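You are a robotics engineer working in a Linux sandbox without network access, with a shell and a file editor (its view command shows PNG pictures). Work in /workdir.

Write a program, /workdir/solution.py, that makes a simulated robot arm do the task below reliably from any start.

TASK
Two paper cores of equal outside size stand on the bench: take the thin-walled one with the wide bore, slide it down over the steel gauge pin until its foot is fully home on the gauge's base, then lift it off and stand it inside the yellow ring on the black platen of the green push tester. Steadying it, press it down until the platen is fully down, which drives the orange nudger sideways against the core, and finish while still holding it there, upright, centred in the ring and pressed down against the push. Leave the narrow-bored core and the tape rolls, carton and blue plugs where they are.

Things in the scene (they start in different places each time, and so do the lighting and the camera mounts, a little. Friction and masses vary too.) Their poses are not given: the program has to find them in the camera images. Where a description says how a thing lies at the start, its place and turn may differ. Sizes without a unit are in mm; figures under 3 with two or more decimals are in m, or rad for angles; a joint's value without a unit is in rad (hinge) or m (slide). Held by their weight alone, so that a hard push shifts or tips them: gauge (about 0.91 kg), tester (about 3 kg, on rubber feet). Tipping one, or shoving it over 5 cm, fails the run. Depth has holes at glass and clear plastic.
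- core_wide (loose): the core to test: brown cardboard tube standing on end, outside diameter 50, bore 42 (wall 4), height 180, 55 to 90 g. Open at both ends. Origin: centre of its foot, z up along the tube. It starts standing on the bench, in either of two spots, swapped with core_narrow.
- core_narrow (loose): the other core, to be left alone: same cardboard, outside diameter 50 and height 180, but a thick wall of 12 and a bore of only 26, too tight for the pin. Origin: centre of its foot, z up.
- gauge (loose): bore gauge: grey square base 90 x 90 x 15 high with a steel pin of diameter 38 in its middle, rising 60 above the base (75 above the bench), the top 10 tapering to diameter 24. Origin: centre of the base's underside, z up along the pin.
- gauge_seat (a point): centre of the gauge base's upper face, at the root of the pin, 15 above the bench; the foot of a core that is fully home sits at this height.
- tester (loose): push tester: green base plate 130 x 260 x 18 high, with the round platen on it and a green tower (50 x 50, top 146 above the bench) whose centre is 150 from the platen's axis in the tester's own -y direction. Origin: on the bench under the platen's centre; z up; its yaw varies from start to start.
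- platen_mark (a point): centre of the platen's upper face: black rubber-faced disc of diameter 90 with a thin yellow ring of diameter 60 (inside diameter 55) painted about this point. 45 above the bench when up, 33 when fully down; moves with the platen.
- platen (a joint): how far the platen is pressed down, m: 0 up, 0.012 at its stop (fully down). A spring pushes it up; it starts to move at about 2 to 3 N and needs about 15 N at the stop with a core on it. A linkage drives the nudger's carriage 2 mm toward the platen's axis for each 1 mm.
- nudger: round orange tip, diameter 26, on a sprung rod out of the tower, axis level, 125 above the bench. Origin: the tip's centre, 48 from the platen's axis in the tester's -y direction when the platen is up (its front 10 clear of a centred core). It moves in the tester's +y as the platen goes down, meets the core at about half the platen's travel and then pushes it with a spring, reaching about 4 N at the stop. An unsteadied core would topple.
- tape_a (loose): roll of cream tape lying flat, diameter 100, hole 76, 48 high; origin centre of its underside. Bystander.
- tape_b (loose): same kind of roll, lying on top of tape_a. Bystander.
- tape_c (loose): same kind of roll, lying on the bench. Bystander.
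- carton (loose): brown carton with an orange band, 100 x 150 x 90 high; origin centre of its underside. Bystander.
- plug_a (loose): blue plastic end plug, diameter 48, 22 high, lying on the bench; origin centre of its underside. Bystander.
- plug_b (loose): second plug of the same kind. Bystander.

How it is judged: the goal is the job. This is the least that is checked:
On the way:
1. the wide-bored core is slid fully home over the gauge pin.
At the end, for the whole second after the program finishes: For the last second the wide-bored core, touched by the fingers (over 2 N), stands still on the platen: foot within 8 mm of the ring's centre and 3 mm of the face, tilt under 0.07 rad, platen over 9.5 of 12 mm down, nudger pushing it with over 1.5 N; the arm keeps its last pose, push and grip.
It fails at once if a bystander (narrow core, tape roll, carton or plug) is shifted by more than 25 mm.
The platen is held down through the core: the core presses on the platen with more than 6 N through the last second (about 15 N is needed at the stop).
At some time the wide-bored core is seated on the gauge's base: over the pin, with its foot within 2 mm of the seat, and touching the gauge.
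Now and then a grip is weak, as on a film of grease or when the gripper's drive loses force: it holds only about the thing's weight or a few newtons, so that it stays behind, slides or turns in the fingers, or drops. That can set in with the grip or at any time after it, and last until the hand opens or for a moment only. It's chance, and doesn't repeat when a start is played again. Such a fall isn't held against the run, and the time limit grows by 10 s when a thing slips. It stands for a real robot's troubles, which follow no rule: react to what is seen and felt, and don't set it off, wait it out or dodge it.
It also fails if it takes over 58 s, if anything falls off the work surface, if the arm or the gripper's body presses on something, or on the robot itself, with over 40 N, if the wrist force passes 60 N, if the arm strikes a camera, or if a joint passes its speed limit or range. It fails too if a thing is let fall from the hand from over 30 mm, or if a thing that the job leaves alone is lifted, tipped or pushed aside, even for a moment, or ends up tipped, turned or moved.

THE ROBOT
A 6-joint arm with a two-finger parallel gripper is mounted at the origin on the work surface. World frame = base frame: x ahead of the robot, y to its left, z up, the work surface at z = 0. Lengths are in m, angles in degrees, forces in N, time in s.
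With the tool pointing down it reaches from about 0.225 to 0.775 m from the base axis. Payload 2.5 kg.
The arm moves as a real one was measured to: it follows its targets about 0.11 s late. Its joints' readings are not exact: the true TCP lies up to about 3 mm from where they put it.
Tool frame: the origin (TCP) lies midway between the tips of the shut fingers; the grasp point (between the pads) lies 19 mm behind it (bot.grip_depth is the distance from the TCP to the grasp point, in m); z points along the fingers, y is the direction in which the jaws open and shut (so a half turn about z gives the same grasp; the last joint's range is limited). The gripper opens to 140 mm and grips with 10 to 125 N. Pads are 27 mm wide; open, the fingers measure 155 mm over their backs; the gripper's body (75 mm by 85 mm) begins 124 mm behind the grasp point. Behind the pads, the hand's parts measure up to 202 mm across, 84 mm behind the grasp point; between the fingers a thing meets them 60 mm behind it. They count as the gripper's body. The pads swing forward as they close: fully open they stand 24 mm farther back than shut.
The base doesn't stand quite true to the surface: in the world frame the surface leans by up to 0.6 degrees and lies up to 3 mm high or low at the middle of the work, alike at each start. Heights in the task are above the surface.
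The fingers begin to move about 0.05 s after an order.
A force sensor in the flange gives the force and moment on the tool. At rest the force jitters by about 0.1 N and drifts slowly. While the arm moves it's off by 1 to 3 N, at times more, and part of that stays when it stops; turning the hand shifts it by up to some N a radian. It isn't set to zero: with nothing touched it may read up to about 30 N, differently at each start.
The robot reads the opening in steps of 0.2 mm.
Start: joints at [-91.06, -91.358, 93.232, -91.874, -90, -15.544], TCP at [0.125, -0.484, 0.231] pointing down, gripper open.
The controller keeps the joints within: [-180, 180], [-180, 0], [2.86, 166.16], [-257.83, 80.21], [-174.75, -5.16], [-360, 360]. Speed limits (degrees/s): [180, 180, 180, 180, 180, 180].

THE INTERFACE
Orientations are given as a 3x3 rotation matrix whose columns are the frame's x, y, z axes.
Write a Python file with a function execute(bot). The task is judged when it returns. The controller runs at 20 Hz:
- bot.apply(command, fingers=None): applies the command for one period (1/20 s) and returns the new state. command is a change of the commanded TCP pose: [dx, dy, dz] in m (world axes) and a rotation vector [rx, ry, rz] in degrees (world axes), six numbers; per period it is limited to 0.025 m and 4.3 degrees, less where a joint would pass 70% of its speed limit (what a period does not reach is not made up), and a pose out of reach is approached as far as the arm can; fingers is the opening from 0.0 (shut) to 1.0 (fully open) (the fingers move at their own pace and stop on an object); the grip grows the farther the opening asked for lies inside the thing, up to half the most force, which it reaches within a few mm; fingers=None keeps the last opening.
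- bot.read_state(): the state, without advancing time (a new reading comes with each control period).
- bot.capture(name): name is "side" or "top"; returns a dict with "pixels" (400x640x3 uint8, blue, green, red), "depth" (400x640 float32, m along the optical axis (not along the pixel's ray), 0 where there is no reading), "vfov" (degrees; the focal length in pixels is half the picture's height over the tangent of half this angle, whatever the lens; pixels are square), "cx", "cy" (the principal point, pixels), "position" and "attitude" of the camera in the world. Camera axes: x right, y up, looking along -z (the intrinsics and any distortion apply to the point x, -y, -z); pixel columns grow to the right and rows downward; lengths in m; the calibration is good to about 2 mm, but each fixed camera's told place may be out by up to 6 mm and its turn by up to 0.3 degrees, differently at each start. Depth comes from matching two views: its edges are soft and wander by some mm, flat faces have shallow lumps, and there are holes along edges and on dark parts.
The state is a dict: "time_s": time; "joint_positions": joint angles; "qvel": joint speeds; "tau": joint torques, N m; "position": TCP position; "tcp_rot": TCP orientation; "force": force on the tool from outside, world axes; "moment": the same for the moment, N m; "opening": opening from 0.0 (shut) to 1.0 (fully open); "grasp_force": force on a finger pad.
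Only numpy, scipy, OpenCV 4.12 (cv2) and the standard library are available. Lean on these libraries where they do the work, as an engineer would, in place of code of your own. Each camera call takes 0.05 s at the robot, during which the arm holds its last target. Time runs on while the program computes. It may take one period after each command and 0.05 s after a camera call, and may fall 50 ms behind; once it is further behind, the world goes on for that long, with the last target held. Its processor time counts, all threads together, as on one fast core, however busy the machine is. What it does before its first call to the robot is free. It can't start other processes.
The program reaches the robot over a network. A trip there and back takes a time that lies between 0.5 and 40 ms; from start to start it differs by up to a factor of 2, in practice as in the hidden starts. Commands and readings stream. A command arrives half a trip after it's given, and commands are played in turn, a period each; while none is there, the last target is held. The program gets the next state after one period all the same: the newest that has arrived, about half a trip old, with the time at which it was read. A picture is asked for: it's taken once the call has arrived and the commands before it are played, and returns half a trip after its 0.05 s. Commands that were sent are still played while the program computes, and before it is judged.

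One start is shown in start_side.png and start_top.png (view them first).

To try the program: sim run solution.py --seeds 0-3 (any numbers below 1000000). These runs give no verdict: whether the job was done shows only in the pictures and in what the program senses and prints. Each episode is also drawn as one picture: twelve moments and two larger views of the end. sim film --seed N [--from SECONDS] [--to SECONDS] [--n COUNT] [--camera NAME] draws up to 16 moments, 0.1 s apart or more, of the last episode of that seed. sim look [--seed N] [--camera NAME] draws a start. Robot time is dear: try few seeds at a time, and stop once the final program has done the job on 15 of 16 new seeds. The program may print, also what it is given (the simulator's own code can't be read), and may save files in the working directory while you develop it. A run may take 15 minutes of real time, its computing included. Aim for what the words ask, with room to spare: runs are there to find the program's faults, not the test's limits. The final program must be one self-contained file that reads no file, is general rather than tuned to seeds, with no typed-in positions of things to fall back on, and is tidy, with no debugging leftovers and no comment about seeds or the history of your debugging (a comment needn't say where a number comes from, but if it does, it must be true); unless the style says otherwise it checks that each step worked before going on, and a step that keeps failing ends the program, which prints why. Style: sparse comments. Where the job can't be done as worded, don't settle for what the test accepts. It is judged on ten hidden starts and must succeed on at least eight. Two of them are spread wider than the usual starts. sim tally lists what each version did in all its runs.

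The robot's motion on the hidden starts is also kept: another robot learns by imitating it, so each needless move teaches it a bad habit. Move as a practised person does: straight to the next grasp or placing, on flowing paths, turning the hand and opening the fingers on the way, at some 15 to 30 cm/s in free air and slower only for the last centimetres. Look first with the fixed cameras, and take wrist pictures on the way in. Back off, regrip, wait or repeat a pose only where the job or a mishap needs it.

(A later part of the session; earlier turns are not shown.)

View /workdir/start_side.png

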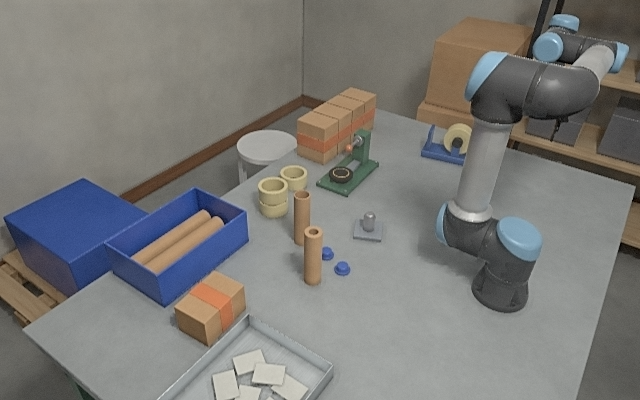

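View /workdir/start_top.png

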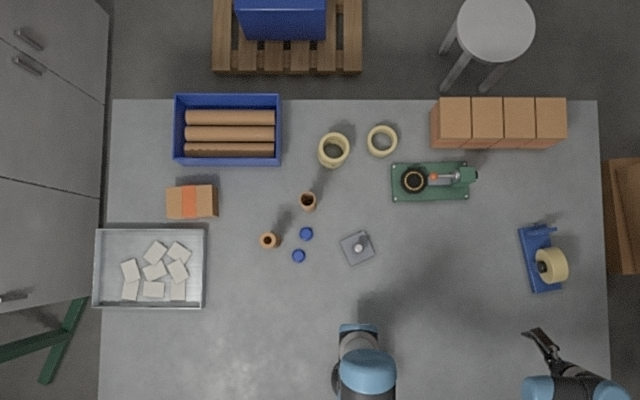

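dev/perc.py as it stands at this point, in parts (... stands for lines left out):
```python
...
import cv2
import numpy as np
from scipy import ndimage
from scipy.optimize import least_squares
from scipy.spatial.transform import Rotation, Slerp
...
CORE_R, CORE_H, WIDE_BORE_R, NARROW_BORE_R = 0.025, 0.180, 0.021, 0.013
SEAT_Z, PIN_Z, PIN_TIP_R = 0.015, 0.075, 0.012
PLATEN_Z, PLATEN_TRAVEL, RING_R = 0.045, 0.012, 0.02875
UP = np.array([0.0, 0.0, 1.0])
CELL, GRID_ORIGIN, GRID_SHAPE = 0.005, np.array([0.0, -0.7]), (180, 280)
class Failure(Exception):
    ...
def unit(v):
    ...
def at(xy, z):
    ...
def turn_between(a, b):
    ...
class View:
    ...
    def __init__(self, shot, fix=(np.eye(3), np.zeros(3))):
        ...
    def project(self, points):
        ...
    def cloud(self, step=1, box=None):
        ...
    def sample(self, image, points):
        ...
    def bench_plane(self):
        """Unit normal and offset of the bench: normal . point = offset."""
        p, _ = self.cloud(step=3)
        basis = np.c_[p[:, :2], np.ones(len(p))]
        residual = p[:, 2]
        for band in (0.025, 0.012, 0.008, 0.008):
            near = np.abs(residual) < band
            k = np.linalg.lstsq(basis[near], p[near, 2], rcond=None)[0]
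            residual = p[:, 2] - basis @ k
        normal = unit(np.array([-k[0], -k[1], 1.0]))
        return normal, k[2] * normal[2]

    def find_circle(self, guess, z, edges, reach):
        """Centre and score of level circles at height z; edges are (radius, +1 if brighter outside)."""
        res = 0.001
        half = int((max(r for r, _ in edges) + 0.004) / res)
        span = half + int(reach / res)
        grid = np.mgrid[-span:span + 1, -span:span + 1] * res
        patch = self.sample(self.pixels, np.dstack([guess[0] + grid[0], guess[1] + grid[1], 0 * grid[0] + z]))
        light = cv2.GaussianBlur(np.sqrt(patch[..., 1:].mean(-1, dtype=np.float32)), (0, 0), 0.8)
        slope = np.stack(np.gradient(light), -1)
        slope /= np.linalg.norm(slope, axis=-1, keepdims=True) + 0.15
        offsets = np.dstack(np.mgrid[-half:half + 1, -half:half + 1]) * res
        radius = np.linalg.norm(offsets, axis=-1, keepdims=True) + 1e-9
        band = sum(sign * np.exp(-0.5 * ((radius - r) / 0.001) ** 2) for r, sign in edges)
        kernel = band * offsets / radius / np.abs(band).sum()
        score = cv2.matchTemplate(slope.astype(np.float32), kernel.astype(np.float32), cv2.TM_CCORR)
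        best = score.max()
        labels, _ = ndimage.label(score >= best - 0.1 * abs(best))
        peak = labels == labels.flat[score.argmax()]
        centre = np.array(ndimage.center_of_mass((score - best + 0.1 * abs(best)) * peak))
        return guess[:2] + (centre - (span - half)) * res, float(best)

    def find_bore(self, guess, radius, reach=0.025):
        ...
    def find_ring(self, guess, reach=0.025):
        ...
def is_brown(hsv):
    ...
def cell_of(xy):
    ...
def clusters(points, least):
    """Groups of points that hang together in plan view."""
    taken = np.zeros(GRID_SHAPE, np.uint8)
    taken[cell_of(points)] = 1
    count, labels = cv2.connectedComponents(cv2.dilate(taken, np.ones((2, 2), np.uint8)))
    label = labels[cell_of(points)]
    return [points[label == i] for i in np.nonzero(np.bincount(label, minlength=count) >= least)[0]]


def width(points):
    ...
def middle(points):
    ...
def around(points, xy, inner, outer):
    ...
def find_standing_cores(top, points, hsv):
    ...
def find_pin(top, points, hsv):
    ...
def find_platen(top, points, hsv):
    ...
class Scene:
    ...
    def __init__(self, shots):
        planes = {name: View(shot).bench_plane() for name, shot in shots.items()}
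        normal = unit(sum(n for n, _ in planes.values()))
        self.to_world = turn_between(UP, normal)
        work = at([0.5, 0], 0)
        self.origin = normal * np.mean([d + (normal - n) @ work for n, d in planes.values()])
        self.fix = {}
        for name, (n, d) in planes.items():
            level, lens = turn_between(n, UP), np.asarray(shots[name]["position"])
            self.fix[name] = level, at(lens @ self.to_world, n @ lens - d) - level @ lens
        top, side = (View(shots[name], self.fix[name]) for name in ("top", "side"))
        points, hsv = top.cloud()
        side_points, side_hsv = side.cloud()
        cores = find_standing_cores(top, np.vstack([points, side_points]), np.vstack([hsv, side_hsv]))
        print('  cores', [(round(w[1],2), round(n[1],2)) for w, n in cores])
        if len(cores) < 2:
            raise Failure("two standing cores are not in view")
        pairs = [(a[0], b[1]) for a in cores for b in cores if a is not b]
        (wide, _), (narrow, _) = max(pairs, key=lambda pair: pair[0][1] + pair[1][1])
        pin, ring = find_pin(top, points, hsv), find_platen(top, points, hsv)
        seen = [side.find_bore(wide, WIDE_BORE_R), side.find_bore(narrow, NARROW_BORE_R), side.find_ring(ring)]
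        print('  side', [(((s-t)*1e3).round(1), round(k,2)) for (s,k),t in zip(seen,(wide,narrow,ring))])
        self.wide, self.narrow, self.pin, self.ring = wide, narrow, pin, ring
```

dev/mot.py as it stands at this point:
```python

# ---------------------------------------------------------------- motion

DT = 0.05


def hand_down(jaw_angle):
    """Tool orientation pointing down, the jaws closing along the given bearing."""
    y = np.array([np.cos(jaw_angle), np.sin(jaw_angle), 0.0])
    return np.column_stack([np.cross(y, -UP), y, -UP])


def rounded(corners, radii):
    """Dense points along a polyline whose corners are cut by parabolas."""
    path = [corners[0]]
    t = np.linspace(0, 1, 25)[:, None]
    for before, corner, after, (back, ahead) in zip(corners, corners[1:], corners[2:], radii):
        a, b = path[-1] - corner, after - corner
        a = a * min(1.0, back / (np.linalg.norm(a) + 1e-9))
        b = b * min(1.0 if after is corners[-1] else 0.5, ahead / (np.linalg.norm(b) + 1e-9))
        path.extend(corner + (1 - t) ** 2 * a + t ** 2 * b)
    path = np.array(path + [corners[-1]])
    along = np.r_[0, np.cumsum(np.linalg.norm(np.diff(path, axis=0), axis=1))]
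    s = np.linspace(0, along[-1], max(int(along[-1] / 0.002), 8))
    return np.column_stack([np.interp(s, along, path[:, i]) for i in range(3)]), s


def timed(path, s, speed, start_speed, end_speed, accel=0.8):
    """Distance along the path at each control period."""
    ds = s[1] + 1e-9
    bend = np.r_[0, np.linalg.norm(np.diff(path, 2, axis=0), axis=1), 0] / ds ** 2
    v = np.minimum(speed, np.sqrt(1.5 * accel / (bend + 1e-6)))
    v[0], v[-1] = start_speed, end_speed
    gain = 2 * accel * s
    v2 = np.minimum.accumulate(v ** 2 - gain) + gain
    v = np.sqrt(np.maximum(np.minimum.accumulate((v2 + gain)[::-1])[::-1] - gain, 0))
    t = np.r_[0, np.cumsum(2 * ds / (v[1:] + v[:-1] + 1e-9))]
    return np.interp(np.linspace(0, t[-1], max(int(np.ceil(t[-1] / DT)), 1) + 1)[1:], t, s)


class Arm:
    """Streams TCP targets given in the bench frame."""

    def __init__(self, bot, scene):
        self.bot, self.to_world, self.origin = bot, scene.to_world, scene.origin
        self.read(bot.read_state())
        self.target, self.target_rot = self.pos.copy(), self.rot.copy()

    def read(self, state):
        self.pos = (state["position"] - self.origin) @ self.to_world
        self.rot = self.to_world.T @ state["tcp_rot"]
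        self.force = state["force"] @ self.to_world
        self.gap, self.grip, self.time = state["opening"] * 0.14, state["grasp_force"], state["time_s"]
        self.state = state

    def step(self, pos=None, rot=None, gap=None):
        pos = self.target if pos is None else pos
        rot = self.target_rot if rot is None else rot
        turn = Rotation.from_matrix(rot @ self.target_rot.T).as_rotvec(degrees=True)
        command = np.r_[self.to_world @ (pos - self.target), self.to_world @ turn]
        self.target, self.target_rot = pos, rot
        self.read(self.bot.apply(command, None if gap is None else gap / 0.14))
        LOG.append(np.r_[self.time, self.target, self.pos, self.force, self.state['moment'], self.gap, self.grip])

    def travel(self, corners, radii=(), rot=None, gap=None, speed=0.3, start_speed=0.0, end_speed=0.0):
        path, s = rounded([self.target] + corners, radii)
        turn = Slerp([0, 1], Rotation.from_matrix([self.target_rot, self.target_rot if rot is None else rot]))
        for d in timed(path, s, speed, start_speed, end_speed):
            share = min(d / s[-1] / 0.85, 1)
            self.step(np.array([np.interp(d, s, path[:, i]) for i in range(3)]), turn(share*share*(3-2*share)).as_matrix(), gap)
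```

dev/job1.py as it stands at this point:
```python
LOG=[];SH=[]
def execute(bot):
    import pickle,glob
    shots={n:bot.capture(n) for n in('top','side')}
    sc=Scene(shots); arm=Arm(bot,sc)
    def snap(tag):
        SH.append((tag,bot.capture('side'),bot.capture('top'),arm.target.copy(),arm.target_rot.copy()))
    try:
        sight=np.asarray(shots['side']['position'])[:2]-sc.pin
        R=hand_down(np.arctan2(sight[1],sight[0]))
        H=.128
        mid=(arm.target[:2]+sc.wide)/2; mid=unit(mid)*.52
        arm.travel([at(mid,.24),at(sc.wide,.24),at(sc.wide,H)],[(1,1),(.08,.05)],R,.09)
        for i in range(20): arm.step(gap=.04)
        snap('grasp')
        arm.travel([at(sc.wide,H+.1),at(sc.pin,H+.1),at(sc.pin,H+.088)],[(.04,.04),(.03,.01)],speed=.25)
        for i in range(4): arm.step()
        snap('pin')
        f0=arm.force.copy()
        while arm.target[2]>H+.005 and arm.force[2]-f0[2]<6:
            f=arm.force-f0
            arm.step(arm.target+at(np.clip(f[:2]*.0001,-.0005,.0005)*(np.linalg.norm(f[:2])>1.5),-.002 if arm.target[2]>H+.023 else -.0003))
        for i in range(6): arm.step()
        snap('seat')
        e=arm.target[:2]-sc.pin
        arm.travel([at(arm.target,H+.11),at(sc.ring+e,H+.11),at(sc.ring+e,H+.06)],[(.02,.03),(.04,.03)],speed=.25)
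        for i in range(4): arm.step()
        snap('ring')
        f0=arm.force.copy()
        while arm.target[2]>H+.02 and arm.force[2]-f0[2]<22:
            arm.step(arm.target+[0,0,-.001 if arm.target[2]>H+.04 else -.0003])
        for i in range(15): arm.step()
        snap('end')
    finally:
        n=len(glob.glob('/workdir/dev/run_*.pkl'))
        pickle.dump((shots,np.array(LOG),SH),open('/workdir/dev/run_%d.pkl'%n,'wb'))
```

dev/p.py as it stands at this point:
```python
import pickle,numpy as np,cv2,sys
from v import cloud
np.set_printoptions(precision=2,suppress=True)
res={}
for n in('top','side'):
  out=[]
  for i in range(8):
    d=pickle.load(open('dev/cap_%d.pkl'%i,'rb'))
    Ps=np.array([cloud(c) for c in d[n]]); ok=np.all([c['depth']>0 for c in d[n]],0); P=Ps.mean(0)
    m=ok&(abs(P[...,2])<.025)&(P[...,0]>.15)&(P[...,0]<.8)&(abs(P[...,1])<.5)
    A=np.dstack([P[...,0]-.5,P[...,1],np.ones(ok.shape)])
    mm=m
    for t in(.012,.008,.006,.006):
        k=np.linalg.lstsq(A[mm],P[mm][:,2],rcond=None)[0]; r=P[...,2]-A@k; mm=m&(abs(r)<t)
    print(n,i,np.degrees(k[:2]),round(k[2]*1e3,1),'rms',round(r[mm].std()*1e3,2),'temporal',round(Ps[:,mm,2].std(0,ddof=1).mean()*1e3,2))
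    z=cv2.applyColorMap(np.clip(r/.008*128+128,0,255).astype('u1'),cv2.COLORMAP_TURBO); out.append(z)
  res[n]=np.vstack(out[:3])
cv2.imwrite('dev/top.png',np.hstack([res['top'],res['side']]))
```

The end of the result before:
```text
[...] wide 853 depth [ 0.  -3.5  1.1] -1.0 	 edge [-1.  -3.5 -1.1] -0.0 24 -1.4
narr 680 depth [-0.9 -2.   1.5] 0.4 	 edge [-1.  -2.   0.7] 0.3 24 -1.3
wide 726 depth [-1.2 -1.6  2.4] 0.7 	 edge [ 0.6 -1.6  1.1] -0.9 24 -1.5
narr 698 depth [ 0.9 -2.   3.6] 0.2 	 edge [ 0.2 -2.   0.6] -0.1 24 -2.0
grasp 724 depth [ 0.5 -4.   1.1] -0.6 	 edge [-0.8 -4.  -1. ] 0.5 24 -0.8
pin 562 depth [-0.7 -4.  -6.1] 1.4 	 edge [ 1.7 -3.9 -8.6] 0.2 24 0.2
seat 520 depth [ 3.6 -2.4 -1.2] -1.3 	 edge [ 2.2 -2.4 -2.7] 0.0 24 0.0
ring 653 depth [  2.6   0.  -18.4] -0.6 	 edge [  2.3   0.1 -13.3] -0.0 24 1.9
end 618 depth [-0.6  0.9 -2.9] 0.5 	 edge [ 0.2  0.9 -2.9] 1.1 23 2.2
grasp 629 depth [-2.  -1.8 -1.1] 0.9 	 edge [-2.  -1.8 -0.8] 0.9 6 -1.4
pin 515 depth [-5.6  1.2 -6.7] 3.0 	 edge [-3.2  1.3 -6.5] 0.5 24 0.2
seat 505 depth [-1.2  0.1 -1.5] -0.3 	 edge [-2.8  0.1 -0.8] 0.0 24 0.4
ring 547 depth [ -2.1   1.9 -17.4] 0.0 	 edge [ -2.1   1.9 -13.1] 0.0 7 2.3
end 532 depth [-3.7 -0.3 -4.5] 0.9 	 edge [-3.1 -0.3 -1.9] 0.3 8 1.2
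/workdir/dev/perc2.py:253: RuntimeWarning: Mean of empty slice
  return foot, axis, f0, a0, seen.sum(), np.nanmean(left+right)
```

```bash
cd /workdir; cat > solution.py <<'E'
"""Slide the wide-bored paper core over the gauge pin, then press it down on the push tester."""
import cv2
import numpy as np
from scipy import ndimage
from scipy.optimize import least_squares
from scipy.spatial.transform import Rotation, Slerp

cv2.setNumThreads(1)

CORE_R, CORE_H, WIDE_BORE_R, NARROW_BORE_R = 0.025, 0.180, 0.021, 0.013
SEAT_Z, PIN_Z, PIN_R, PIN_TIP_R = 0.015, 0.075, 0.019, 0.012
PLATEN_Z, PLATEN_TRAVEL, RING_R = 0.045, 0.012, 0.02875

DT, FULL_GAP, TOOL_LENGTH = 0.05, 0.14, 0.244
OPEN_GAP, SHUT_GAP = 0.085, 0.03
GRIP_Z = 0.128  # fingertips above the core's foot
TRANSIT_Z = 0.235
PIN_HOVER, PLATEN_HOVER = PIN_Z + 0.015, PLATEN_Z + 0.025

CELL, GRID_ORIGIN, GRID_SHAPE = 0.005, np.array([0.0, -0.7]), (180, 280)
UP = np.array([0.0, 0.0, 1.0])


class Failure(Exception):
    """The job can't go on."""


class Mishap(Exception):
    """A step went wrong and can be tried again."""


def norm(v):
    return np.linalg.norm(v, axis=-1)


def unit(v):
    return v / (norm(v) + 1e-12)


def at(xy, z):
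    return np.array([xy[0], xy[1], z])


def bearing(v):
    return np.arctan2(v[1], v[0])


def spin(vector):
    return Rotation.from_rotvec(vector).as_matrix()


def angle_between(a, b):
    return np.arctan2(norm(np.cross(a, b)), a @ b)


def turn_between(a, b):
    return spin(unit(np.cross(a, b)) * angle_between(a, b))


def turn_size(a, b):
    return Rotation.from_matrix(a @ b.T).magnitude()


# ---------------------------------------------------------------- vision

class View:
    """One picture, its camera pose optionally corrected by (rotation, shift)."""

    def __init__(self, shot, fix=(np.eye(3), np.zeros(3))):
        self.pixels, self.depth = shot["pixels"], shot["depth"]
        self.focal = self.depth.shape[0] / 2 / np.tan(np.radians(shot["vfov"]) / 2)
        self.cx, self.cy = shot["cx"], shot["cy"]
        self.rot = fix[0] @ np.asarray(shot["attitude"])
        self.pos = fix[0] @ np.asarray(shot["position"]) + fix[1]

    def cloud(self, step=1):
        """Points over the bench in front of the robot, and their HSV colours."""
        v, u = np.nonzero(self.depth[::step, ::step])
        v, u = v * step, u * step
        rays = np.stack([(u - self.cx) / self.focal, (self.cy - v) / self.focal, -np.ones(len(u))], -1)
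        p = (rays * self.depth[v, u, None]) @ self.rot.T + self.pos
        keep = ((p[:, 0] > 0.01) & (p[:, 0] < 0.89) & (np.abs(p[:, 1]) < 0.69) & (p[:, 2] > -0.03)
                & (np.hypot(p[:, 0], p[:, 1]) > 0.17))
        return p[keep], cv2.cvtColor(self.pixels, cv2.COLOR_BGR2HSV)[v[keep], u[keep]]

    def sample(self, image, points):
        local = (points - self.pos) @ self.rot
        scale = self.focal / -local[..., 2]
        u, v = self.cx + scale * local[..., 0], self.cy - scale * local[..., 1]
        return cv2.remap(image, u.astype(np.float32), v.astype(np.float32), cv2.INTER_CUBIC,
                         borderMode=cv2.BORDER_REPLICATE)

    def bench_plane(self):
        """Unit normal and offset of the bench: normal . point = offset."""
        p, _ = self.cloud(step=3)
        basis = np.c_[p[:, :2], np.ones(len(p))]
        residual = p[:, 2]
        for band in (0.025, 0.012, 0.008, 0.008):
            near = np.abs(residual) < band
            k = np.linalg.lstsq(basis[near], p[near, 2], rcond=None)[0]
            residual = p[:, 2] - basis @ k
        normal = unit(np.array([-k[0], -k[1], 1.0]))
        return normal, k[2] * normal[2]

    def find_circle(self, guess, z, edges, reach=0.025):
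        """Centre and score of level circles at height z; edges are (radius, +1 if brighter outside)."""
        res = 0.001
        half, slack = int((max(r for r, _ in edges) + 0.004) / res), int(reach / res)
        x, y = np.mgrid[-half - slack:half + slack + 1, -half - slack:half + slack + 1] * res
        patch = self.sample(self.pixels, np.dstack([guess[0] + x, guess[1] + y, np.full_like(x, z)]))
        light = cv2.GaussianBlur(np.sqrt(patch[..., 1:].mean(-1, dtype=np.float32)), (0, 0), 0.8)
        slope = np.dstack(np.gradient(light))
        slope /= norm(slope)[..., None] + 0.15
        offsets = np.dstack(np.mgrid[-half:half + 1, -half:half + 1]) * res
        radius = norm(offsets)[..., None] + 1e-9
        band = sum(sign * np.exp(-0.5 * ((radius - r) / res) ** 2) for r, sign in edges)
        kernel = band * offsets / radius / np.abs(band).sum()
        score = cv2.matchTemplate(slope.astype(np.float32), kernel.astype(np.float32), cv2.TM_CCORR)
        crest = score - score.max() + 0.05
        labels, _ = ndimage.label(crest > 0)
        centre = np.array(ndimage.center_of_mass(crest, labels, labels.flat[score.argmax()]))
        return guess[:2] + (centre - slack) * res, float(score.max())

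    def find_bore(self, guess, radius):
        return self.find_circle(guess, CORE_H, [(radius, 1)])

    def find_ring(self, guess):
        return self.find_circle(guess, PLATEN_Z, [(RING_R - 0.0025, 1), (RING_R + 0.0025, -1)])


def is_brown(hsv):
    return (hsv[:, 0] > 4) & (hsv[:, 0] < 20) & (hsv[:, 1] > 55) & (hsv[:, 2] > 35)


def cell_of(points):
    ij = np.clip(((points[..., :2] - GRID_ORIGIN) / CELL).astype(int), 0, np.array(GRID_SHAPE) - 1)
    return ij[..., 0], ij[..., 1]


def clusters(points, least):
    """Groups of points that hang together in plan view."""
    taken = np.zeros(GRID_SHAPE, np.uint8)
    taken[cell_of(points)] = 1
    count, labels = cv2.connectedComponents(cv2.dilate(taken, np.ones((2, 2), np.uint8)))
    label = labels[cell_of(points)]
    return [points[label == i] for i in np.nonzero(np.bincount(label, minlength=count) >= least)[0]]


def width(points):
    return np.ptp(np.percentile(points[:, :2], [3, 97], axis=0), axis=0).max()


def middle(points):
    return np.percentile(points[:, :2], [5, 95], axis=0).mean(0)


def find_cores(top, points, hsv):
    """Centres of the wide-bored and the narrow-bored core."""
    bores = []
    for group in clusters(points[is_brown(hsv) & (points[:, 2] > 0.115) & (points[:, 2] < 0.2)], 60):
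        if 0.03 < width(group) < 0.08 and np.percentile(group[:, 2], 90) > 0.155:
            bores.append([top.find_bore(middle(group), r) for r in (WIDE_BORE_R, NARROW_BORE_R)])
    pairs = [(a[0], b[1]) for a in bores for b in bores if a is not b]
    if not pairs:
        raise Failure("two standing cores are not in view")
    wide, narrow = max(pairs, key=lambda pair: pair[0][1] + pair[1][1])
    return wide[0], narrow[0]


def find_pin(top, points, hsv):
    """Centre of the grey post that stands on a low base, or None."""
    best, least_misfit = None, 0.9
    for group in clusters(points[(hsv[:, 1] < 60) & (points[:, 2] > 0.05) & (points[:, 2] < 0.09)], 25):
        xy = middle(group)
        base = points[np.abs(norm(points[:, :2] - xy) - 0.035) < 0.007, 2]
        if width(group) < 0.05 and len(base):
            misfit = np.mean(np.abs(base - SEAT_Z) > 0.008) + abs(np.percentile(group[:, 2], 80) - PIN_Z) / 0.03
            if misfit < least_misfit:
                best, least_misfit = xy, misfit
    if best is None:
        return None
    xy, score = top.find_circle(best, PIN_Z, [(PIN_TIP_R + 0.001, -1)], reach=0.01)
    return xy if score > 0.3 else best


def find_platen(top, points, hsv):
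    """Centre of the yellow ring on the green tester, or None."""
    green = (hsv[:, 0] > 45) & (hsv[:, 0] < 95) & (hsv[:, 1] > 28) & (points[:, 2] > 0.01)
    rings = []
    for plate in clusters(points[green], 200):
        level = (norm(points[:, :2] - middle(plate)) < 0.15) & (np.abs(points[:, 2] - PLATEN_Z) < 0.009)
        rings += [top.find_ring(np.median(group[:, :2], axis=0)) for group in clusters(points[level], 120)]
    xy, score = max(rings, key=lambda ring: ring[1], default=(None, 0))
    return xy if score > 0.45 else None


def fit_tube(points, base, axis, lean_directions):
    """Fit the core's wall to depth points; returns its lower end, its axis and the length seen."""
    across = unit(np.cross(axis, [0.6, 0.7, 0.1]))
    shifts, leans = np.array([across, np.cross(axis, across)]), np.array(lean_directions) * 10

    def pose(x):
        return base + x[:2] @ shifts, unit(axis + x[2:] @ leans)

    def misfit(x):
        centre, direction = pose(x)
        return norm(np.cross(points - centre, direction)) - CORE_R

    fit = least_squares(misfit, np.zeros(2 + len(leans)), loss="soft_l1", f_scale=0.003, max_nfev=15)
    centre, direction = pose(fit.x)
    wall = points[np.abs(fit.fun) <= max(0.008, np.median(np.abs(fit.fun)))]
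    low, high = np.percentile((wall - centre) @ direction, [1.5, 98.5])
    return centre + low * direction, direction, high - low


def edge_offsets(view, tint, points, outward):
    """How far the cardboard's outline lies beyond each point; NaN where it doesn't stand out."""
    profile = view.sample(tint, points[:, None] + np.linspace(-0.009, 0.009, 19)[:, None] * outward)
    inside, outside = profile[:, :4].mean(1), profile[:, -4:].mean(1)
    cover = (profile[:, 3:-3] - outside[:, None]) / np.maximum(inside - outside, 1e-6)[:, None]
    offsets = np.clip(cover, 0, 1).sum(1) * 0.001 - 0.0065
    return np.where((inside > 8) & (outside < 0.4 * inside), offsets, np.nan)


def refine_upright(view, points, foot, axis):
    """Sharpen a core's pose: sideways from its outline, in range from the middle of its face."""
    tint = view.pixels[..., 2].astype(np.float32) - view.pixels[..., 1]
    heights = np.linspace(0.006, 0.11, 24)
    for _ in range(3):
        side = unit(np.cross(axis, view.pos - foot))
        spine = foot + heights[:, None] * axis
        left, right = (edge_offsets(view, tint, spine + s * CORE_R * side, s * side) for s in (1, -1))
        seen = np.isfinite(left - right)
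        sharp = seen.sum() >= 8
        if sharp:
            shift = (left - right)[seen] / 2
            lean = np.polyfit(heights[seen], shift, 1)[0] if np.ptp(heights[seen]) > 0.06 else 0.0
            foot, axis = foot + np.mean(shift - lean * heights[seen]) * side, unit(axis + lean * side)
    front = np.cross(side, axis)
    sideways, forward, height = ((points - foot) @ np.column_stack([side, front, axis])).T
    face = (np.abs(sideways) < 0.012) & (height > 0.015) & (height < 0.115) & (forward > 0)
    if face.sum() > 30:
        foot = foot + front * np.median(forward[face] - np.sqrt(CORE_R ** 2 - sideways[face] ** 2))
    arc = np.linspace(-0.6, 0.6, 9)[:, None]
    for _ in range(2):
        drop = edge_offsets(view, tint, foot + CORE_R * (np.cos(arc) * front + np.sin(arc) * side), -axis)
        if np.isfinite(drop).sum() >= 4:
            foot = foot - axis * np.nanmedian(drop)
    return foot, axis, sharp


class Scene:
    """Where things are in the bench frame, whose z = 0 is the bench's surface."""

    def __init__(self, bot):
        self.bot = bot
        shots = {name: bot.capture(name) for name in ("top", "side")}
        self.level_cameras(shots)
        top, side = (View(shots[name], self.fix[name]) for name in ("top", "side"))
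        (points, hsv), (side_points, side_hsv) = top.cloud(), side.cloud()
        self.wide, self.narrow = find_cores(top, np.vstack([points, side_points]), np.vstack([hsv, side_hsv]))
        self.pin, self.ring = find_pin(top, points, hsv), find_platen(top, points, hsv)
        if self.pin is None or self.ring is None:
            raise Failure("the gauge pin or the tester's ring is not in view")
        self.align_cameras(side)
        self.eye = side.pos
        self.map_heights(points[norm(points[:, :2] - self.wide) > 0.045])

    def level_cameras(self, shots):
        planes = {name: View(shot).bench_plane() for name, shot in shots.items()}
        normal = unit(sum(n for n, _ in planes.values()))
        self.to_world = turn_between(UP, normal)
        self.origin = normal * np.mean([d + (normal - n) @ [0.5, 0, 0] for n, d in planes.values()])
        self.fix = {}
        for name, (n, d) in planes.items():
            level, lens = turn_between(n, UP), np.asarray(shots[name]["position"])
            self.fix[name] = level, at(lens @ self.to_world, n @ lens - d) - level @ lens

    def align_cameras(self, side):
        """Make the side camera agree with the top one, and take the world to lie midway between them."""
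        seen = [side.find_bore(self.wide, WIDE_BORE_R), side.find_bore(self.narrow, NARROW_BORE_R),
                side.find_ring(self.ring)]
        pairs = [(xy, other) for xy, (other, score) in zip((self.wide, self.narrow, self.ring), seen) if score > 0.4]
        if not pairs:
            return
        a, b = np.array(pairs).transpose(1, 0, 2)
        a_mid, b_mid = at(a.mean(0), 0), at(b.mean(0), 0)
        a, b = a - a.mean(0), b - b.mean(0)
        yaw = np.sum(b[:, 0] * a[:, 1] - b[:, 1] * a[:, 0]) / (np.sum(a * b) + 0.01)
        rot, shift = self.fix["side"]
        self.fix["side"] = spin(yaw * UP) @ rot, spin(yaw * UP) @ (shift - b_mid) + a_mid
        half = spin(-yaw / 2 * UP)
        self.origin = self.origin + self.to_world @ ((a_mid + b_mid) / 2 - half @ a_mid)
        self.to_world = self.to_world @ half

    def map_heights(self, points):
        points = points[(points[:, 2] > 0.011) & (points[:, 2] < 0.21) & (norm(points[:, :2]) > 0.25)]
        self.heights = np.zeros(GRID_SHAPE, np.float32)
        np.maximum.at(self.heights, cell_of(points), points[:, 2].astype(np.float32))
        self.heights = cv2.medianBlur(cv2.dilate(self.heights, np.ones((2, 2), np.uint8)), 3)
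        for xy, radius, z in ((self.narrow, CORE_R, CORE_H), (self.pin, PIN_R, PIN_Z)):
            i, j = cell_of(xy)
            cv2.circle(self.heights, (int(j), int(i)), round(radius / CELL), z, -1)

    def tallest_within(self, radius):
        size = 2 * round(radius / CELL) + 1
        return cv2.dilate(self.heights, cv2.getStructuringElement(cv2.MORPH_ELLIPSE, (size, size)))

    def view(self, name):
        return View(self.bot.capture(name), self.fix[name])

    def cardboard(self, view):
        """Brown points that don't belong to a thing mapped at the start."""
        points, hsv = view.cloud()
        points = points[is_brown(hsv) & (points[:, 2] > 0.008)]
        below = self.tallest_within(0.012)[cell_of(points)]
        return points[(below < 0.085) | (points[:, 2] > below + 0.02)]

    def find_loose_core(self, views):
        """One end of the wide core, its axis and the length seen; None if it isn't in view."""
        points = np.vstack([self.cardboard(view) for view in views])
        points = max(clusters(points, 120), key=len, default=None)
        if points is None:
            return None
        centre = points.mean(0)
        directions = np.linalg.svd(points - centre, full_matrices=False)[2]
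        axis = directions[0] * (1 if directions[0, 2] > 0 else -1)
        away = unit(sum(unit(centre - view.pos) for view in views))
        end, axis, length = fit_tube(points, centre + 0.018 * away, axis, directions[1:])
        if axis[2] > 0.95:
            end, axis, _ = refine_upright(views[0], points, end, axis)
        return end, axis, length


# ---------------------------------------------------------------- motion

def hand_frame(jaw, fingers):
    return np.column_stack([np.cross(jaw, fingers), jaw, fingers])


def hand_outline(pos, rot):
    """Points on the open hand and the wrist."""
    slices = ([(back, 0.014, OPEN_GAP / 2 + 0.01) for back in np.arange(0, 0.05, 0.01)]
              + [(back, 0.02, OPEN_GAP / 2 + 0.035) for back in np.arange(0.05, 0.14, 0.015)]
              + [(back, 0.05, 0.05) for back in np.arange(0.14, 0.4, 0.02)])
    local = [(x * a, y * b, -back) for back, x, y in slices for a in (-1, 0, 1) for b in np.linspace(-1, 1, 9)
             if back >= 0.05 or abs(b) > 0.7]
    return pos + np.array(local) @ rot.T


def within_reach(pos, rot):
    """Whether the arm takes this pose clear of its limits and singularities (UR5e link lengths)."""
    wrist = pos - rot[:, 2] * (TOOL_LENGTH + 0.0996)
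    if norm(wrist[:2]) < 0.23:
        return False
    pan = bearing(wrist) - np.arcsin(0.1333 / norm(wrist[:2]))
    normal = np.array([-np.sin(pan), np.cos(pan), 0.0])
    forearm_end = wrist - 0.1333 * normal + 0.0997 * unit(np.cross(normal, rot[:, 2])) - 0.1625 * UP
    return abs(normal @ rot[:, 2]) < 0.88 and 0.24 < norm(forearm_end) < 0.795


def rounded(corners, cuts):
    """Evenly spaced points along a polyline; each corner is cut (before, after) by a parabola."""
    path, t = [corners[0]], np.linspace(0, 1, 40)[:, None]
    for i, (before, after) in enumerate(cuts, 1):
        a, b = path[-1] - corners[i], corners[i + 1] - corners[i]
        a, b = unit(a) * min(before, norm(a)), unit(b) * min(after, norm(b) * (1 if i == len(cuts) else 0.6))
        path.extend(corners[i] + (1 - t) ** 2 * a + t ** 2 * b)
    path = np.array(path + [corners[-1]])
    along = np.r_[0, np.cumsum(norm(np.diff(path, axis=0)))] + np.arange(len(path)) * 1e-9
    s = np.linspace(0, along[-1], max(int(along[-1] / 0.002), 12))
    return np.column_stack([np.interp(s, along, path[:, i]) for i in range(3)]), s


def paced(path, s, speed, end_speed, accel=0.9):
    """Distance along the path at each control period."""
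    bend = np.r_[0, norm(np.diff(path, 2, axis=0)), 0] / s[1] ** 2
    v = np.minimum(speed, np.sqrt(1.5 * accel / (bend + 1e-6)))
    v[0], v[-1] = 0, min(end_speed, speed)
    gain = 2 * accel * s
    squared = np.minimum.accumulate(v ** 2 - gain) + gain
    v = np.sqrt(np.maximum(np.minimum.accumulate((squared + gain)[::-1])[::-1] - gain, 0))
    t = np.r_[0, np.cumsum(2 * s[1] / (v[1:] + v[:-1] + 1e-12))]
    return np.interp(np.linspace(0, t[-1], int(t[-1] / DT) + 2)[1:], t, s)


class Arm:
    """Streams TCP targets given in the bench frame; watch() is called after every period."""

    def __init__(self, bot, scene, watch):
        self.bot, self.to_world, self.origin, self.watch = bot, scene.to_world, scene.origin, watch
        self.read(bot.read_state())
        self.target, self.target_rot = self.pos, self.rot
        self.tare()

    def read(self, state):
        self.pos = (state["position"] - self.origin) @ self.to_world
        self.rot = self.to_world.T @ state["tcp_rot"]
        self.wrench = np.array([state["force"], state["moment"]]) @ self.to_world
        self.gap, self.grip = state["opening"] * FULL_GAP, state["grasp_force"]

    def tare(self):
        self.zero = self.wrench

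    @property
    def force(self):
        return self.wrench[0] - self.zero[0]

    def side_force(self, point):
        """Level force at a point, taken from the moment, which is the quieter signal."""
        lever = point - (self.pos - TOOL_LENGTH * self.rot[:, 2])
        moment = self.wrench[1] - self.zero[1]
        return (np.array([moment[1], -moment[0]]) + lever[:2] * self.force[2]) / lever[2]

    def step(self, pos=None, rot=None, gap=None):
        pos = self.target if pos is None else pos
        rot = self.target_rot if rot is None else rot
        turn = Rotation.from_matrix(rot @ self.target_rot.T).as_rotvec(degrees=True)
        command = np.r_[self.to_world @ (pos - self.target), self.to_world @ turn]
        self.target, self.target_rot = pos, rot
        self.read(self.bot.apply(command, None if gap is None else gap / FULL_GAP))
        self.watch()

    def hold(self, periods, gap=None):
        for _ in range(periods):
            self.step(gap=gap)

    def settle(self):
        """Come to rest, and make up whatever the controller cut off on the way."""
        self.hold(5)
        if norm(self.pos - self.target) > 0.003 or turn_size(self.rot, self.target_rot) > 0.02:
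            goal, rot = self.target, self.target_rot
            self.target, self.target_rot = self.pos, self.rot
            self.travel([goal], rot=rot, speed=0.1)
            self.hold(5)

    def travel(self, corners, cuts=(), rot=None, gap=None, speed=0.3, end_speed=0.0, turning=(0, 0.85), guard=None):
        """Follow a rounded polyline, turning the hand over the given share of its length."""
        rot = self.target_rot if rot is None else rot
        path, s = rounded([self.target] + corners, cuts)
        turn = Slerp([0, 1], Rotation.from_matrix([self.target_rot, rot]))
        turn_time = 1.5 * turn_size(self.target_rot, rot) / np.radians(65)
        speed = min(speed, s[-1] * np.ptp(turning) / (turn_time + 1e-9))
        for d in paced(path, s, speed, end_speed):
            share = np.interp(d / s[-1], turning, (0, 1))
            pos = np.array([np.interp(d, s, path[:, i]) for i in range(3)])
            self.step(pos, turn(min(share ** 2 * (3 - 2 * share), 1)).as_matrix(), gap)
            if guard:
                guard()


# ---------------------------------------------------------------- the job

class Job:
    def __init__(self, bot):
        self.bot, self.scene = bot, Scene(bot)
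        self.arm = Arm(bot, self.scene, self.watch)
        self.standing = at(self.scene.wide, 0.0)  # the core's foot when it is known to stand free
        self.lost_at = self.standing
        self.held = self.gauged = self.askew = False
        self.foot_in_hand, self.axis_in_hand = GRIP_Z * UP, -UP

    def run(self):
        for _ in range(7):
            try:
                if not self.held:
                    self.fetch()
                if not self.gauged:
                    self.gauge()
                self.test()
                return
            except Mishap as mishap:
                print(f"{self.bot.read_state()['time_s']:.1f} s: {mishap}")
        raise Failure("too many mishaps")

    def watch(self):
        if self.held and self.arm.gap < 2 * CORE_R - 0.009:
            self.held, self.standing, self.lost_at = False, None, self.arm.pos
            raise Mishap("the core slipped out of the fingers")

    # ---- the core in the hand

    def foot(self):
        return self.arm.pos + self.arm.rot @ self.foot_in_hand

    def aimed_foot(self):
        return self.arm.target + self.arm.target_rot @ self.foot_in_hand

    def move_foot(self, corners, cuts=(), **options):
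        """Travel so that the foot passes the given corners and the core ends upright."""
        rot = turn_between(self.arm.target_rot @ self.axis_in_hand, UP) @ self.arm.target_rot
        self.arm.travel([corner - rot @ self.foot_in_hand for corner in corners], cuts, rot, **options)

    def see_held_core(self):
        """Foot and axis of the held core from the side camera, and whether its outline was clear."""
        arm = self.arm
        view = self.scene.view("side")
        arm.read(self.bot.read_state())
        foot, axis = self.foot(), arm.rot @ self.axis_in_hand
        points = self.scene.cardboard(view)
        points = points[(norm(np.cross(points - foot, axis)) < 0.075) & (np.abs((points - foot) @ axis - 0.05) < 0.12)]
        if norm(foot[:2] - self.scene.ring) < 0.08:
            points = points[points[:, 2] > PLATEN_Z + 0.008]
        points = max(clusters(points, 100), key=len, default=None)
        if points is None:
            return foot, axis, False
        foot, axis, _ = fit_tube(points, foot, axis, [unit(np.cross(arm.rot[:, 1], axis))])
        return refine_upright(view, points, foot, axis)

    def check_hold(self, range_trust):
        """Update how the core sits in the hand; True if it has slid or turned."""
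        arm = self.arm
        foot, axis, sharp = self.see_held_core()
        error = foot - self.foot()
        tilt = angle_between(axis, arm.rot @ self.axis_in_hand)
        moved = abs(error[2]) > 0.01 or norm(error[:2]) > 0.014 or tilt > (0.04 if sharp else 0.09)
        if moved:
            self.askew, self.axis_in_hand = True, axis @ arm.rot
        else:
            toward = unit(at(self.scene.eye - foot, 0))
            side = np.cross(UP, toward)
            error = range_trust * (error @ toward) * toward + (0.8 if sharp else range_trust) * (error @ side) * side
        self.foot_in_hand = self.foot_in_hand + error @ arm.rot
        return moved

    def line_up(self, hover, range_trust):
        for _ in range(3):
            self.arm.step()
            if not self.check_hold(range_trust):
                self.arm.tare()
                return
            print("the core has moved in the fingers")
            self.move_foot([at(self.aimed_foot(), hover[2]), hover], [(0.005, 0.005)], speed=0.15)
            self.arm.hold(3)
        self.arm.tare()

    def carry(self, goal):
        """Take the shortest arch to the goal that clears everything on the bench."""
        start, tallest = self.aimed_foot(), self.scene.tallest_within(CORE_R + 0.025)
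        rise = max(tallest[cell_of(start)] + 0.01, 0.04)
        aside = np.cross(UP, unit(at(goal - start, 0)))
        routes = []
        for z in np.maximum([0.11, 0.135, 0.17, 0.23], start[2]):
            for bow in (0, 0.05, -0.05, 0.1, -0.1, 0.16, -0.16, 0.24, -0.24):
                corners = [at(start, z), at((start + goal) / 2 + bow * aside, z), at(goal, z), goal]
                cuts = [(max(z - rise, 0.005), 0.06), (1, 1), (0.06, 1)]
                path, s = rounded([start] + corners, cuts)
                way = path[(norm((path - start)[:, :2]) > 0.02) & (norm((path - goal)[:, :2]) > 0.06)]
                blocked = np.any(way[:, 2] < tallest[cell_of(way)] + 0.015) or np.any(norm(way[:, :2]) < 0.27)
                routes.append((10 - z if blocked else s[-1] + z, corners, cuts))
                if not blocked:
                    break
        _, corners, cuts = min(routes, key=lambda route: route[0])

        def guard():
            foot = self.foot()
            if norm((foot - start)[:2]) > 0.02 and norm(self.arm.side_force(foot)) > 3.0:
                self.back_off(-0.015 * unit(at(goal - start, 0)), 0.05)
                self.check_hold(0.0)
                raise Mishap("the core bumped into something")
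            if norm((foot - start)[:2]) <= 0.02:
                self.arm.tare()

        self.move_foot(corners, cuts, speed=0.28, guard=guard)

    def back_off(self, shift, rise):
        corner = self.arm.pos + shift
        self.arm.step((self.arm.target + corner) / 2)
        self.arm.travel([corner, corner + rise * UP], [(0.005, 0.01)], speed=0.2)
        self.arm.hold(3)

    # ---- picking up

    def close_on(self, foot, axis):
        arm = self.arm
        for _ in range(2):
            for _ in range(14):
                arm.step(gap=SHUT_GAP)
                if arm.grip > 30 or arm.gap < SHUT_GAP + 0.005:
                    break
            arm.step()
            if abs(arm.gap - 2 * CORE_R) < 0.007 and arm.grip > 30:
                self.foot_in_hand = (foot - arm.target) @ arm.target_rot
                self.axis_in_hand = axis @ arm.target_rot
                self.held, self.askew, self.standing = True, False, None
                return
            missed = arm.gap < 2 * CORE_R - 0.007
            arm.hold(5, OPEN_GAP)
            if missed:
                break
        self.standing, self.lost_at = None, foot
        raise Mishap("no firm grip on the core")

    def let_go(self, foot):
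        self.held, self.standing, self.lost_at = False, foot, self.foot()
        self.arm.hold(5, OPEN_GAP)

    def headroom(self, pos, rot, margin):
        outline = hand_outline(pos, rot)
        below = self.scene.tallest_within(margin)[cell_of(outline)]
        return np.min(np.where(below > 0, outline[:, 2] - below, 1.0))

    def take_standing(self):
        """Grip the core's top with the jaws along the side camera's line of sight, if there is room."""
        arm, foot = self.arm, self.standing
        pos = foot + GRIP_Z * UP
        if norm((arm.target - pos)[:2]) < 0.012 and arm.target_rot[2, 2] < -0.98:
            rot = turn_between(arm.target_rot[:, 2], -UP) @ arm.target_rot
            if arm.target_rot[2, 2] < -0.9995:
                pos = pos + rot[:, 1] * ((arm.target - pos) @ rot[:, 1])
            arm.travel([pos], rot=rot, gap=OPEN_GAP, speed=0.15)
        else:
            sight = unit(at(self.scene.eye - (foot + at(self.scene.ring, 0)) / 2, 0))
            swung = spin(UP * (bearing(pos) - bearing(arm.target))) @ arm.target_rot[:, 1]
            sight *= 1 if sight @ swung > 0 else -1
            options = [hand_frame(spin(UP * np.radians(a)) @ sight, -UP) for a in (0, 20, -20, 40, -40, 65, -65, 90)]
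            rot = max(options, key=lambda option: min(self.headroom(pos, option, 0.015), 0.01))
            self.reach_over(pos, rot, foot[2] + TRANSIT_Z)
        arm.step()
        self.close_on(foot, UP)

    def reach_over(self, pos, rot, z):
        """Bring the open hand over everything and straight down to a pose."""
        arm = self.arm
        corners, cuts = [], []
        start = arm.target
        if start[2] < z - 0.02:
            start = at(start - 0.06 * arm.target_rot[:, 2], z)
            corners, cuts = [start], [(0.03, 0.03)]
        mid = (start[:2] + pos[:2]) / 2
        mid = unit(mid) * max(norm(mid), 0.72 - norm(mid))
        corners += [at(mid, z), at(pos, z), pos]
        cuts += [(1, 1), (0.09, 0.045)]
        legs = np.cumsum(norm(np.diff([arm.target] + corners, axis=0)))
        turning = (legs[0] * 0.7 / legs[-1] if len(corners) == 4 else 0, (legs[-2] + 0.01) / legs[-1])
        arm.travel(corners, cuts, rot, OPEN_GAP, turning=turning)

    def fetch(self):
        if self.standing is None:
            self.arm.hold(8, OPEN_GAP)
            found = self.scene.find_loose_core([self.scene.view("side")])
            if found is None or found[1][2] < 0.99 or found[2] < 0.13:
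                found = self.search()
            end, axis, length = found
            if axis[2] < 0.9:
                self.take_lying(end + axis * length / 2, axis)
                return
            self.standing = self.support_under(end + axis * 0.03)
        self.take_standing()

    def support_under(self, point):
        if norm(point[:2] - self.scene.pin) < 0.015:
            return at(point, SEAT_Z)
        if norm(point[:2] - self.scene.ring) < 0.045:
            return at(point, PLATEN_Z)
        return at(point, min(self.scene.heights[cell_of(point)], 0.02))

    def stand_aside(self, place, z):
        """Swing the arm out of both cameras' view of a place."""
        arm = self.arm
        spot = at(spin(UP * (bearing(place) - np.radians(55))) @ [0.42, 0, 0], max(z, arm.target[2]))
        arm.travel([at(arm.target, spot[2]), spot], [(0.04, 0.06)])
        arm.settle()

    def search(self):
        """Find the fallen core once it has come to rest."""
        self.stand_aside(self.lost_at, 0.28)
        last = None
        for _ in range(25):
            views = [self.scene.view("side"), self.scene.view("top")]
            found = self.scene.find_loose_core(views)
            if found is not None and found[2] > 0.14:
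                centre = found[0] + found[1] * found[2] / 2
                if last is not None and norm(centre - last) < 0.003:
                    return found
                last = centre
            self.arm.hold(4)
        raise Failure("the fallen core is not in view, or keeps rolling")

    def take_lying(self, centre, axis):
        """Grip a fallen core aslant near its top end, and turn it upright in the air."""
        arm = self.arm
        axis = axis * (1 if (centre - self.lost_at)[:2] @ axis[:2] > 0 else -1)
        place = self.scene.ring if self.gauged else self.scene.pin
        plans = []
        for flipped, top in enumerate((axis, -axis)):
            jaw = unit(np.cross(top, UP))
            jaw *= 1 if jaw @ arm.target_rot[:, 1] > 0 else -1
            for slant in np.radians([45, 35, 25]):
                fingers = -np.sin(slant) * top - np.cos(slant) * turn_between(at(top, 0), top) @ UP
                rot = hand_frame(jaw, fingers)
                for along in (0.058, 0.07, 0.046):
                    pos = centre + along * top + 0.013 * fingers
                    room = sum(self.headroom(pos, rot, margin) > 0.004 for margin in (0.0, 0.005, 0.01))
                    if room and within_reach(pos, rot) and within_reach(at(pos, 0.3), rot):
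                        plans.append((room - 2.5 * flipped + slant, pos, rot, top))
        for _, pos, rot, top in sorted(plans, key=lambda plan: -plan[0]):
            upright = self.upright_hand(pos, rot, top, place)
            if upright is not None:
                break
        else:
            raise Failure("the fallen core lies where the hand can't take it")
        self.reach_over(pos + 0.05 * UP, rot, 0.28)
        arm.settle()
        arm.travel([pos], speed=0.1)
        arm.step()
        self.close_on(centre - top * CORE_H / 2, top)
        self.askew = True
        over = at(place, 0.2) - upright @ self.foot_in_hand
        arm.travel([at(pos, over[2]), over], [(0.08, 0.06)], upright, turning=(0.3, 1))
        arm.settle()
        self.check_hold(0.8)

    def upright_hand(self, pos, rot, top, place):
        """The handiest orientation that stands a lying core upright over a place, or None."""
        sight = unit(at(self.scene.eye[:2] - place, 0))
        options = [spin(UP * yaw) @ turn_between(top, UP) @ rot for yaw in np.radians(np.arange(0, 360, 15))]
        for option in sorted(options, key=lambda o: turn_size(o, rot) - 3 * abs(o[:, 1] @ sight)):
            turn = Slerp([0, 1], Rotation.from_matrix([rot, option]))
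            poses = [(at(pos[:2] + t * (place - pos[:2]), 0.33), turn(t).as_matrix()) for t in np.linspace(0, 1, 7)]
            if all(within_reach(*pose) for pose in poses + [(at(place, 0.15), option)]):
                return option
        return None

    # ---- gauge

    def gauge(self):
        pin = self.scene.pin
        if norm(self.foot()[:2] - pin) < 0.015 and self.foot()[2] < PIN_Z - 0.02:
            self.gauged = True
            return
        self.carry(at(pin, PIN_HOVER))
        self.line_up(at(pin, PIN_HOVER), 0.7)
        self.move_foot([at(pin, PIN_Z + 0.002)], speed=0.1, end_speed=0.025)
        self.slide_home()
        self.gauged = True
        if self.askew:
            self.let_go(at(pin, SEAT_Z))
            self.take_standing()

    def slide_home(self):
        """Feed the core down the pin, giving way sideways, until its foot meets the base."""
        arm, start = self.arm, self.arm.target
        doubt = 0.009 if self.askew else 0.005
        stalled = 0
        while stalled < 12:
            height = self.aimed_foot()[2] - SEAT_Z
            push, side = arm.force[2], arm.side_force(self.foot())
            if push > 4 and height < doubt:
                break
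            if height < -doubt - 0.002:
                self.let_go(None)
                raise Mishap("the fingers slid down the core on the gauge")
            give = unit(side) * np.clip((norm(side) - 0.3) * 0.0003, 0, 0.001)
            speed = np.interp(height, [doubt - 0.002, doubt + 0.008, 0.042, 0.05], [0.009, 0.07, 0.07, 0.025])
            speed = -0.004 * (push > 8) if push > 4 else speed / (1 + (norm(side) / 1.5) ** 2)
            stalled += speed < 0.003
            arm.step(arm.target + at(give, -speed * DT))
        else:
            self.miss_pin()
        given = at(arm.target - start, 0)
        if norm(given) > 0.0003:  # touching the pin, the bore is still its play away from centred
            self.foot_in_hand = self.foot_in_hand - (given + 0.001 * unit(given)) @ arm.target_rot
        self.foot_in_hand = self.foot_in_hand + UP * (SEAT_Z - self.foot()[2]) @ arm.rot

    def miss_pin(self):
        self.stand_aside(self.scene.pin, self.arm.target[2] + 0.2 - self.aimed_foot()[2])
        top = self.scene.view("top")
        pin = find_pin(top, *top.cloud())
        if pin is not None:
            self.scene.pin = pin
        raise Mishap("the core did not go down the pin")

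    # ---- push tester

    def test(self):
        ring = self.scene.ring
        hover, foot = at(ring, PLATEN_HOVER), self.aimed_foot()
        if norm(foot[:2] - ring) > 0.004 or foot[2] > PLATEN_Z + 0.005:
            if norm(foot[:2] - ring) < 0.03:
                self.move_foot([at(foot, hover[2]), hover], [(0.01, 0.01)], speed=0.2)
            else:
                self.carry(hover)
            self.line_up(hover, 0.3)
            gap = 0.01 if self.askew else 0.002
            self.move_foot([at(ring, PLATEN_Z + 0.012), at(ring, PLATEN_Z + gap)], [(0.005, 0.005)],
                           speed=0.1, end_speed=0.025)
            if self.askew:
                self.set_down()
                self.take_standing()
        self.press()
        self.confirm()

    def set_down(self):
        arm = self.arm
        while arm.force[2] < 2 and self.foot()[2] > PLATEN_Z - 0.008:
            arm.step(arm.target - 0.015 * DT * UP)
        self.let_go(at(self.scene.ring, PLATEN_Z))

    def press(self):
        """Press until the force climbs as it only does at the platen's stop."""
        arm, peak, limit = self.arm, 0.0, 19.0
        while limit < 32:
            push, depth = arm.force[2], PLATEN_Z - self.foot()[2]
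            peak = max(peak, push)
            if depth > PLATEN_TRAVEL + 0.007 or push < max(peak - 5, 1000 * (depth - 0.006)):
                self.ease_off()
                self.let_go(None)
                raise Mishap("the fingers slid down the core on the platen")
            if push > limit:
                arm.hold(3)
                if arm.force[2] > limit + 2.5 and depth > PLATEN_TRAVEL - 0.004:
                    return
                limit += 3
                continue
            speed = min(np.interp(push, [5, 13], [0.025, 0.005]), np.interp(depth, [0.004, 0.01], [0.025, 0.005]))
            arm.step(arm.target - speed * DT * UP)
        self.ease_off()
        self.askew = True
        self.back_off(np.zeros(3), 0.02)
        raise Mishap("the platen did not go down")

    def ease_off(self):
        """Let the platen rise, so that the nudger is clear of the core."""
        for _ in range(25):
            if self.arm.force[2] < 2.5:
                break
            self.arm.step(self.arm.target + 0.02 * DT * UP)

    def confirm(self):
        foot, axis, sharp = self.see_held_core()
        self.arm.step()
        if self.arm.force[2] < 17 or self.arm.grip < 30:
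            self.ease_off()
            self.let_go(None)
            raise Mishap("the grip gave way on the platen")
        if sharp and (norm(foot[:2] - self.scene.ring) > 0.007 or angle_between(axis, UP) > 0.06):
            self.ease_off()
            self.back_off(np.zeros(3), 0.02)
            self.check_hold(0.8)
            raise Mishap("the core is not upright in the ring")


def execute(bot):
    try:
        Job(bot).run()
    except Failure as failure:
        print(f"Stopped: {failure}")
    else:
        print("The core is gauged and held pressed down in the ring.")
E
cat > dev/harness.py <<'E'

# ---- development harness
import pickle as _pk, glob as _gl
FAULT = None
class _Bot:
    def __init__(s,b): s.b=b; s.log=[]; s.shots=[]; s.job=None; s.want=1; s.t0=None; s.done=False; s.st=b.read_state()
    def read_state(s): return s.b.read_state()
    def capture(s,n):
        c=s.b.capture(n)
        if len(s.shots)<24: s.shots.append((s.st['time_s'],n,c))
        return c
    def apply(s,c,f=None):
        if f is not None: s.want=f
        j=s.job; f=s.want
        if FAULT and not s.done:
            cond,gap,dur=FAULT
            if s.t0 is None and j.held and cond(j): s.t0=s.st['time_s']; print('  FAULT at',s.t0)
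            if s.t0 is not None:
                if s.st['time_s']-s.t0>dur or f>.5: s.done=True
                else: f=gap/.14
        st=s.st=s.b.apply(c,f); a=j.arm
        s.log.append(np.r_[st['time_s'],a.target,(st['position']-a.origin)@a.to_world,st['force'],st['moment'],st['opening']*.14,st['grasp_force'],st['joint_positions']])
        return st
def _trace(name):
    f=getattr(Job,name)
    def g(self,*a,**k):
        r=f(self,*a,**k); t=self.bot.st['time_s']; x=''
        if name=='see_held_core':
            w=unit(at(self.scene.eye-r[0],0)); B=np.array([np.cross(UP,w),w,UP])
            x='err(side,range,z) %s tilt %.1f %s'%((B@(r[0]-self.foot())*1e3).round(1),np.degrees(angle_between(r[1],UP)),r[2])
            if self.foot()[2]<.04: x+=' vs ring %s'%((B@(r[0]-at(self.scene.ring,.033))*1e3).round(1))
        if name in('slide_home','press'): x='foot-in-hand %s F %s footz %.1f'%((self.foot_in_hand*1e3).round(1),self.arm.force.round(1),self.foot()[2]*1e3)
        if name=='search': x=str(r)
        print('  %.1f %s %s'%(t,name,x)); return r
    setattr(Job,name,g)
for _n in('see_held_core','slide_home','press','close_on','search','take_lying'): _trace(_n)
def execute(bot):
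    b=_Bot(bot)
    try:
        b.job=Job(b); s=b.job.scene; print('  scene',np.array([s.wide,s.narrow,s.pin,s.ring]).round(3).tolist()); b.job.run(); print('DONE')
        f=[]
        for i in range(20): b.apply(np.zeros(6)); f.append((b.st['force']-b.job.arm.zero[0])[2])
        print('  last second Fz %.1f..%.1f grip %.0f'%(min(f),max(f),b.st['grasp_force'])); b.capture('side')
    except Failure as e: print('STOPPED',e)
    finally:
        n=len(_gl.glob('/workdir/dev/run_*.pkl')); L=np.array(b.log)
        g=L[(L[:,13]<.052)&(L[:,13]>.044),14] if len(L) else []
        print('  log',n,'weak-grip samples',int((np.array(g)<40).sum()))
        _pk.dump((None,L,b.shots),open('/workdir/dev/run_%d.pkl'%n,'wb'))
E
cat > dev/go.sh <<'E'
cd /workdir; cat solution.py dev/harness.py > dev/p.py; [ -n "$2" ] && echo "FAULT=$2" >> dev/p.py; sim run dev/p.py --seeds $1 | grep -v "printed:"
E
cat > dev/t3.py <<'E'
import pickle,sys,numpy as np
sys.path.insert(0,'.')
from solution import *
np.set_printoptions(precision=1,suppress=True)
class B:
    def __init__(s,d): s.d=d
    def capture(s,n): return s.d[n][0]
E_=[]
for i in range(8):
    d=pickle.load(open('dev/cap_%d.pkl'%i,'rb')); sc=Scene(B(d)); v=View(d['side'][1],sc.fix['side'])
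    e,a,l=sc.find_loose_core([v]); w=unit(at(v.pos-e,0)); M=np.array([np.cross(UP,w),w,UP])
    print(M@(e-at(sc.wide,0))*1e3,np.degrees(M@a)[:2],round(l,3),end=' | ')
    p,h=v.cloud()
    for c in(sc.wide,sc.narrow):
        q=p[is_brown(h)&(norm(p[:,:2]-c)<.045)]
        f,a,s=refine_upright(v,q,at(c,0),UP); print(M@(f-at(c,0))*1e3,end=' '); E_.append(M@(f-at(c,0))*1e3)
    print(within_reach(at(sc.wide,.128),hand_frame(np.array([1,0,0.]),-UP)))
print(np.mean(E_,0),np.std(E_,0))
E
python3 dev/t3.py
```

```text
[-392.8 -311.2   42.8] [ 49.  -29.7] 0.254 | [ 2.5 -5.8 -0.5] [ 2.4 -4.  -0.3] True
[-176.9 -236.6   41.1] [-42.6  38.3] 0.256 | [ 1.  -5.3 -0.4] [ 0.3 -4.2  0.4] True
[-473.2  -88.9   42.4] [ 49.  -29.7] 0.255 | [ 1.1 -0.7  0.3] [ 1.1 -2.3  0.1] True
[-391.9  -57.1   66.3] [ 49.6 -28.1] 0.249 | [ 2.5 -3.9 -0.1] [ 1.1 -2.4  0.6] True
[-234.2  -89.    43.4] [-43.   37.8] 0.255 | [ 1.4 -4.9  0. ] [ 0.6 -3.6 -0. ] True
[-129.5 -129.4   44.3] [-42.9  37.9] 0.257 | [-0.5 -4.4  0.2] [-0.1 -2.1  0.5] True
[-384.7 -280.    43.2] [ 49.3 -29.2] 0.256 | [ 0.9 -4.  -0.6] [ 0.2 -2.1  0.6] True
[ -85.4 -202.6   43.6] [-43.3  37.5] 0.255 | [-0.  -1.4  0.7] [ 0.5 -1.8  0.7] True
[ 0.9 -3.3  0.1] [0.9 1.5 0.4]
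```

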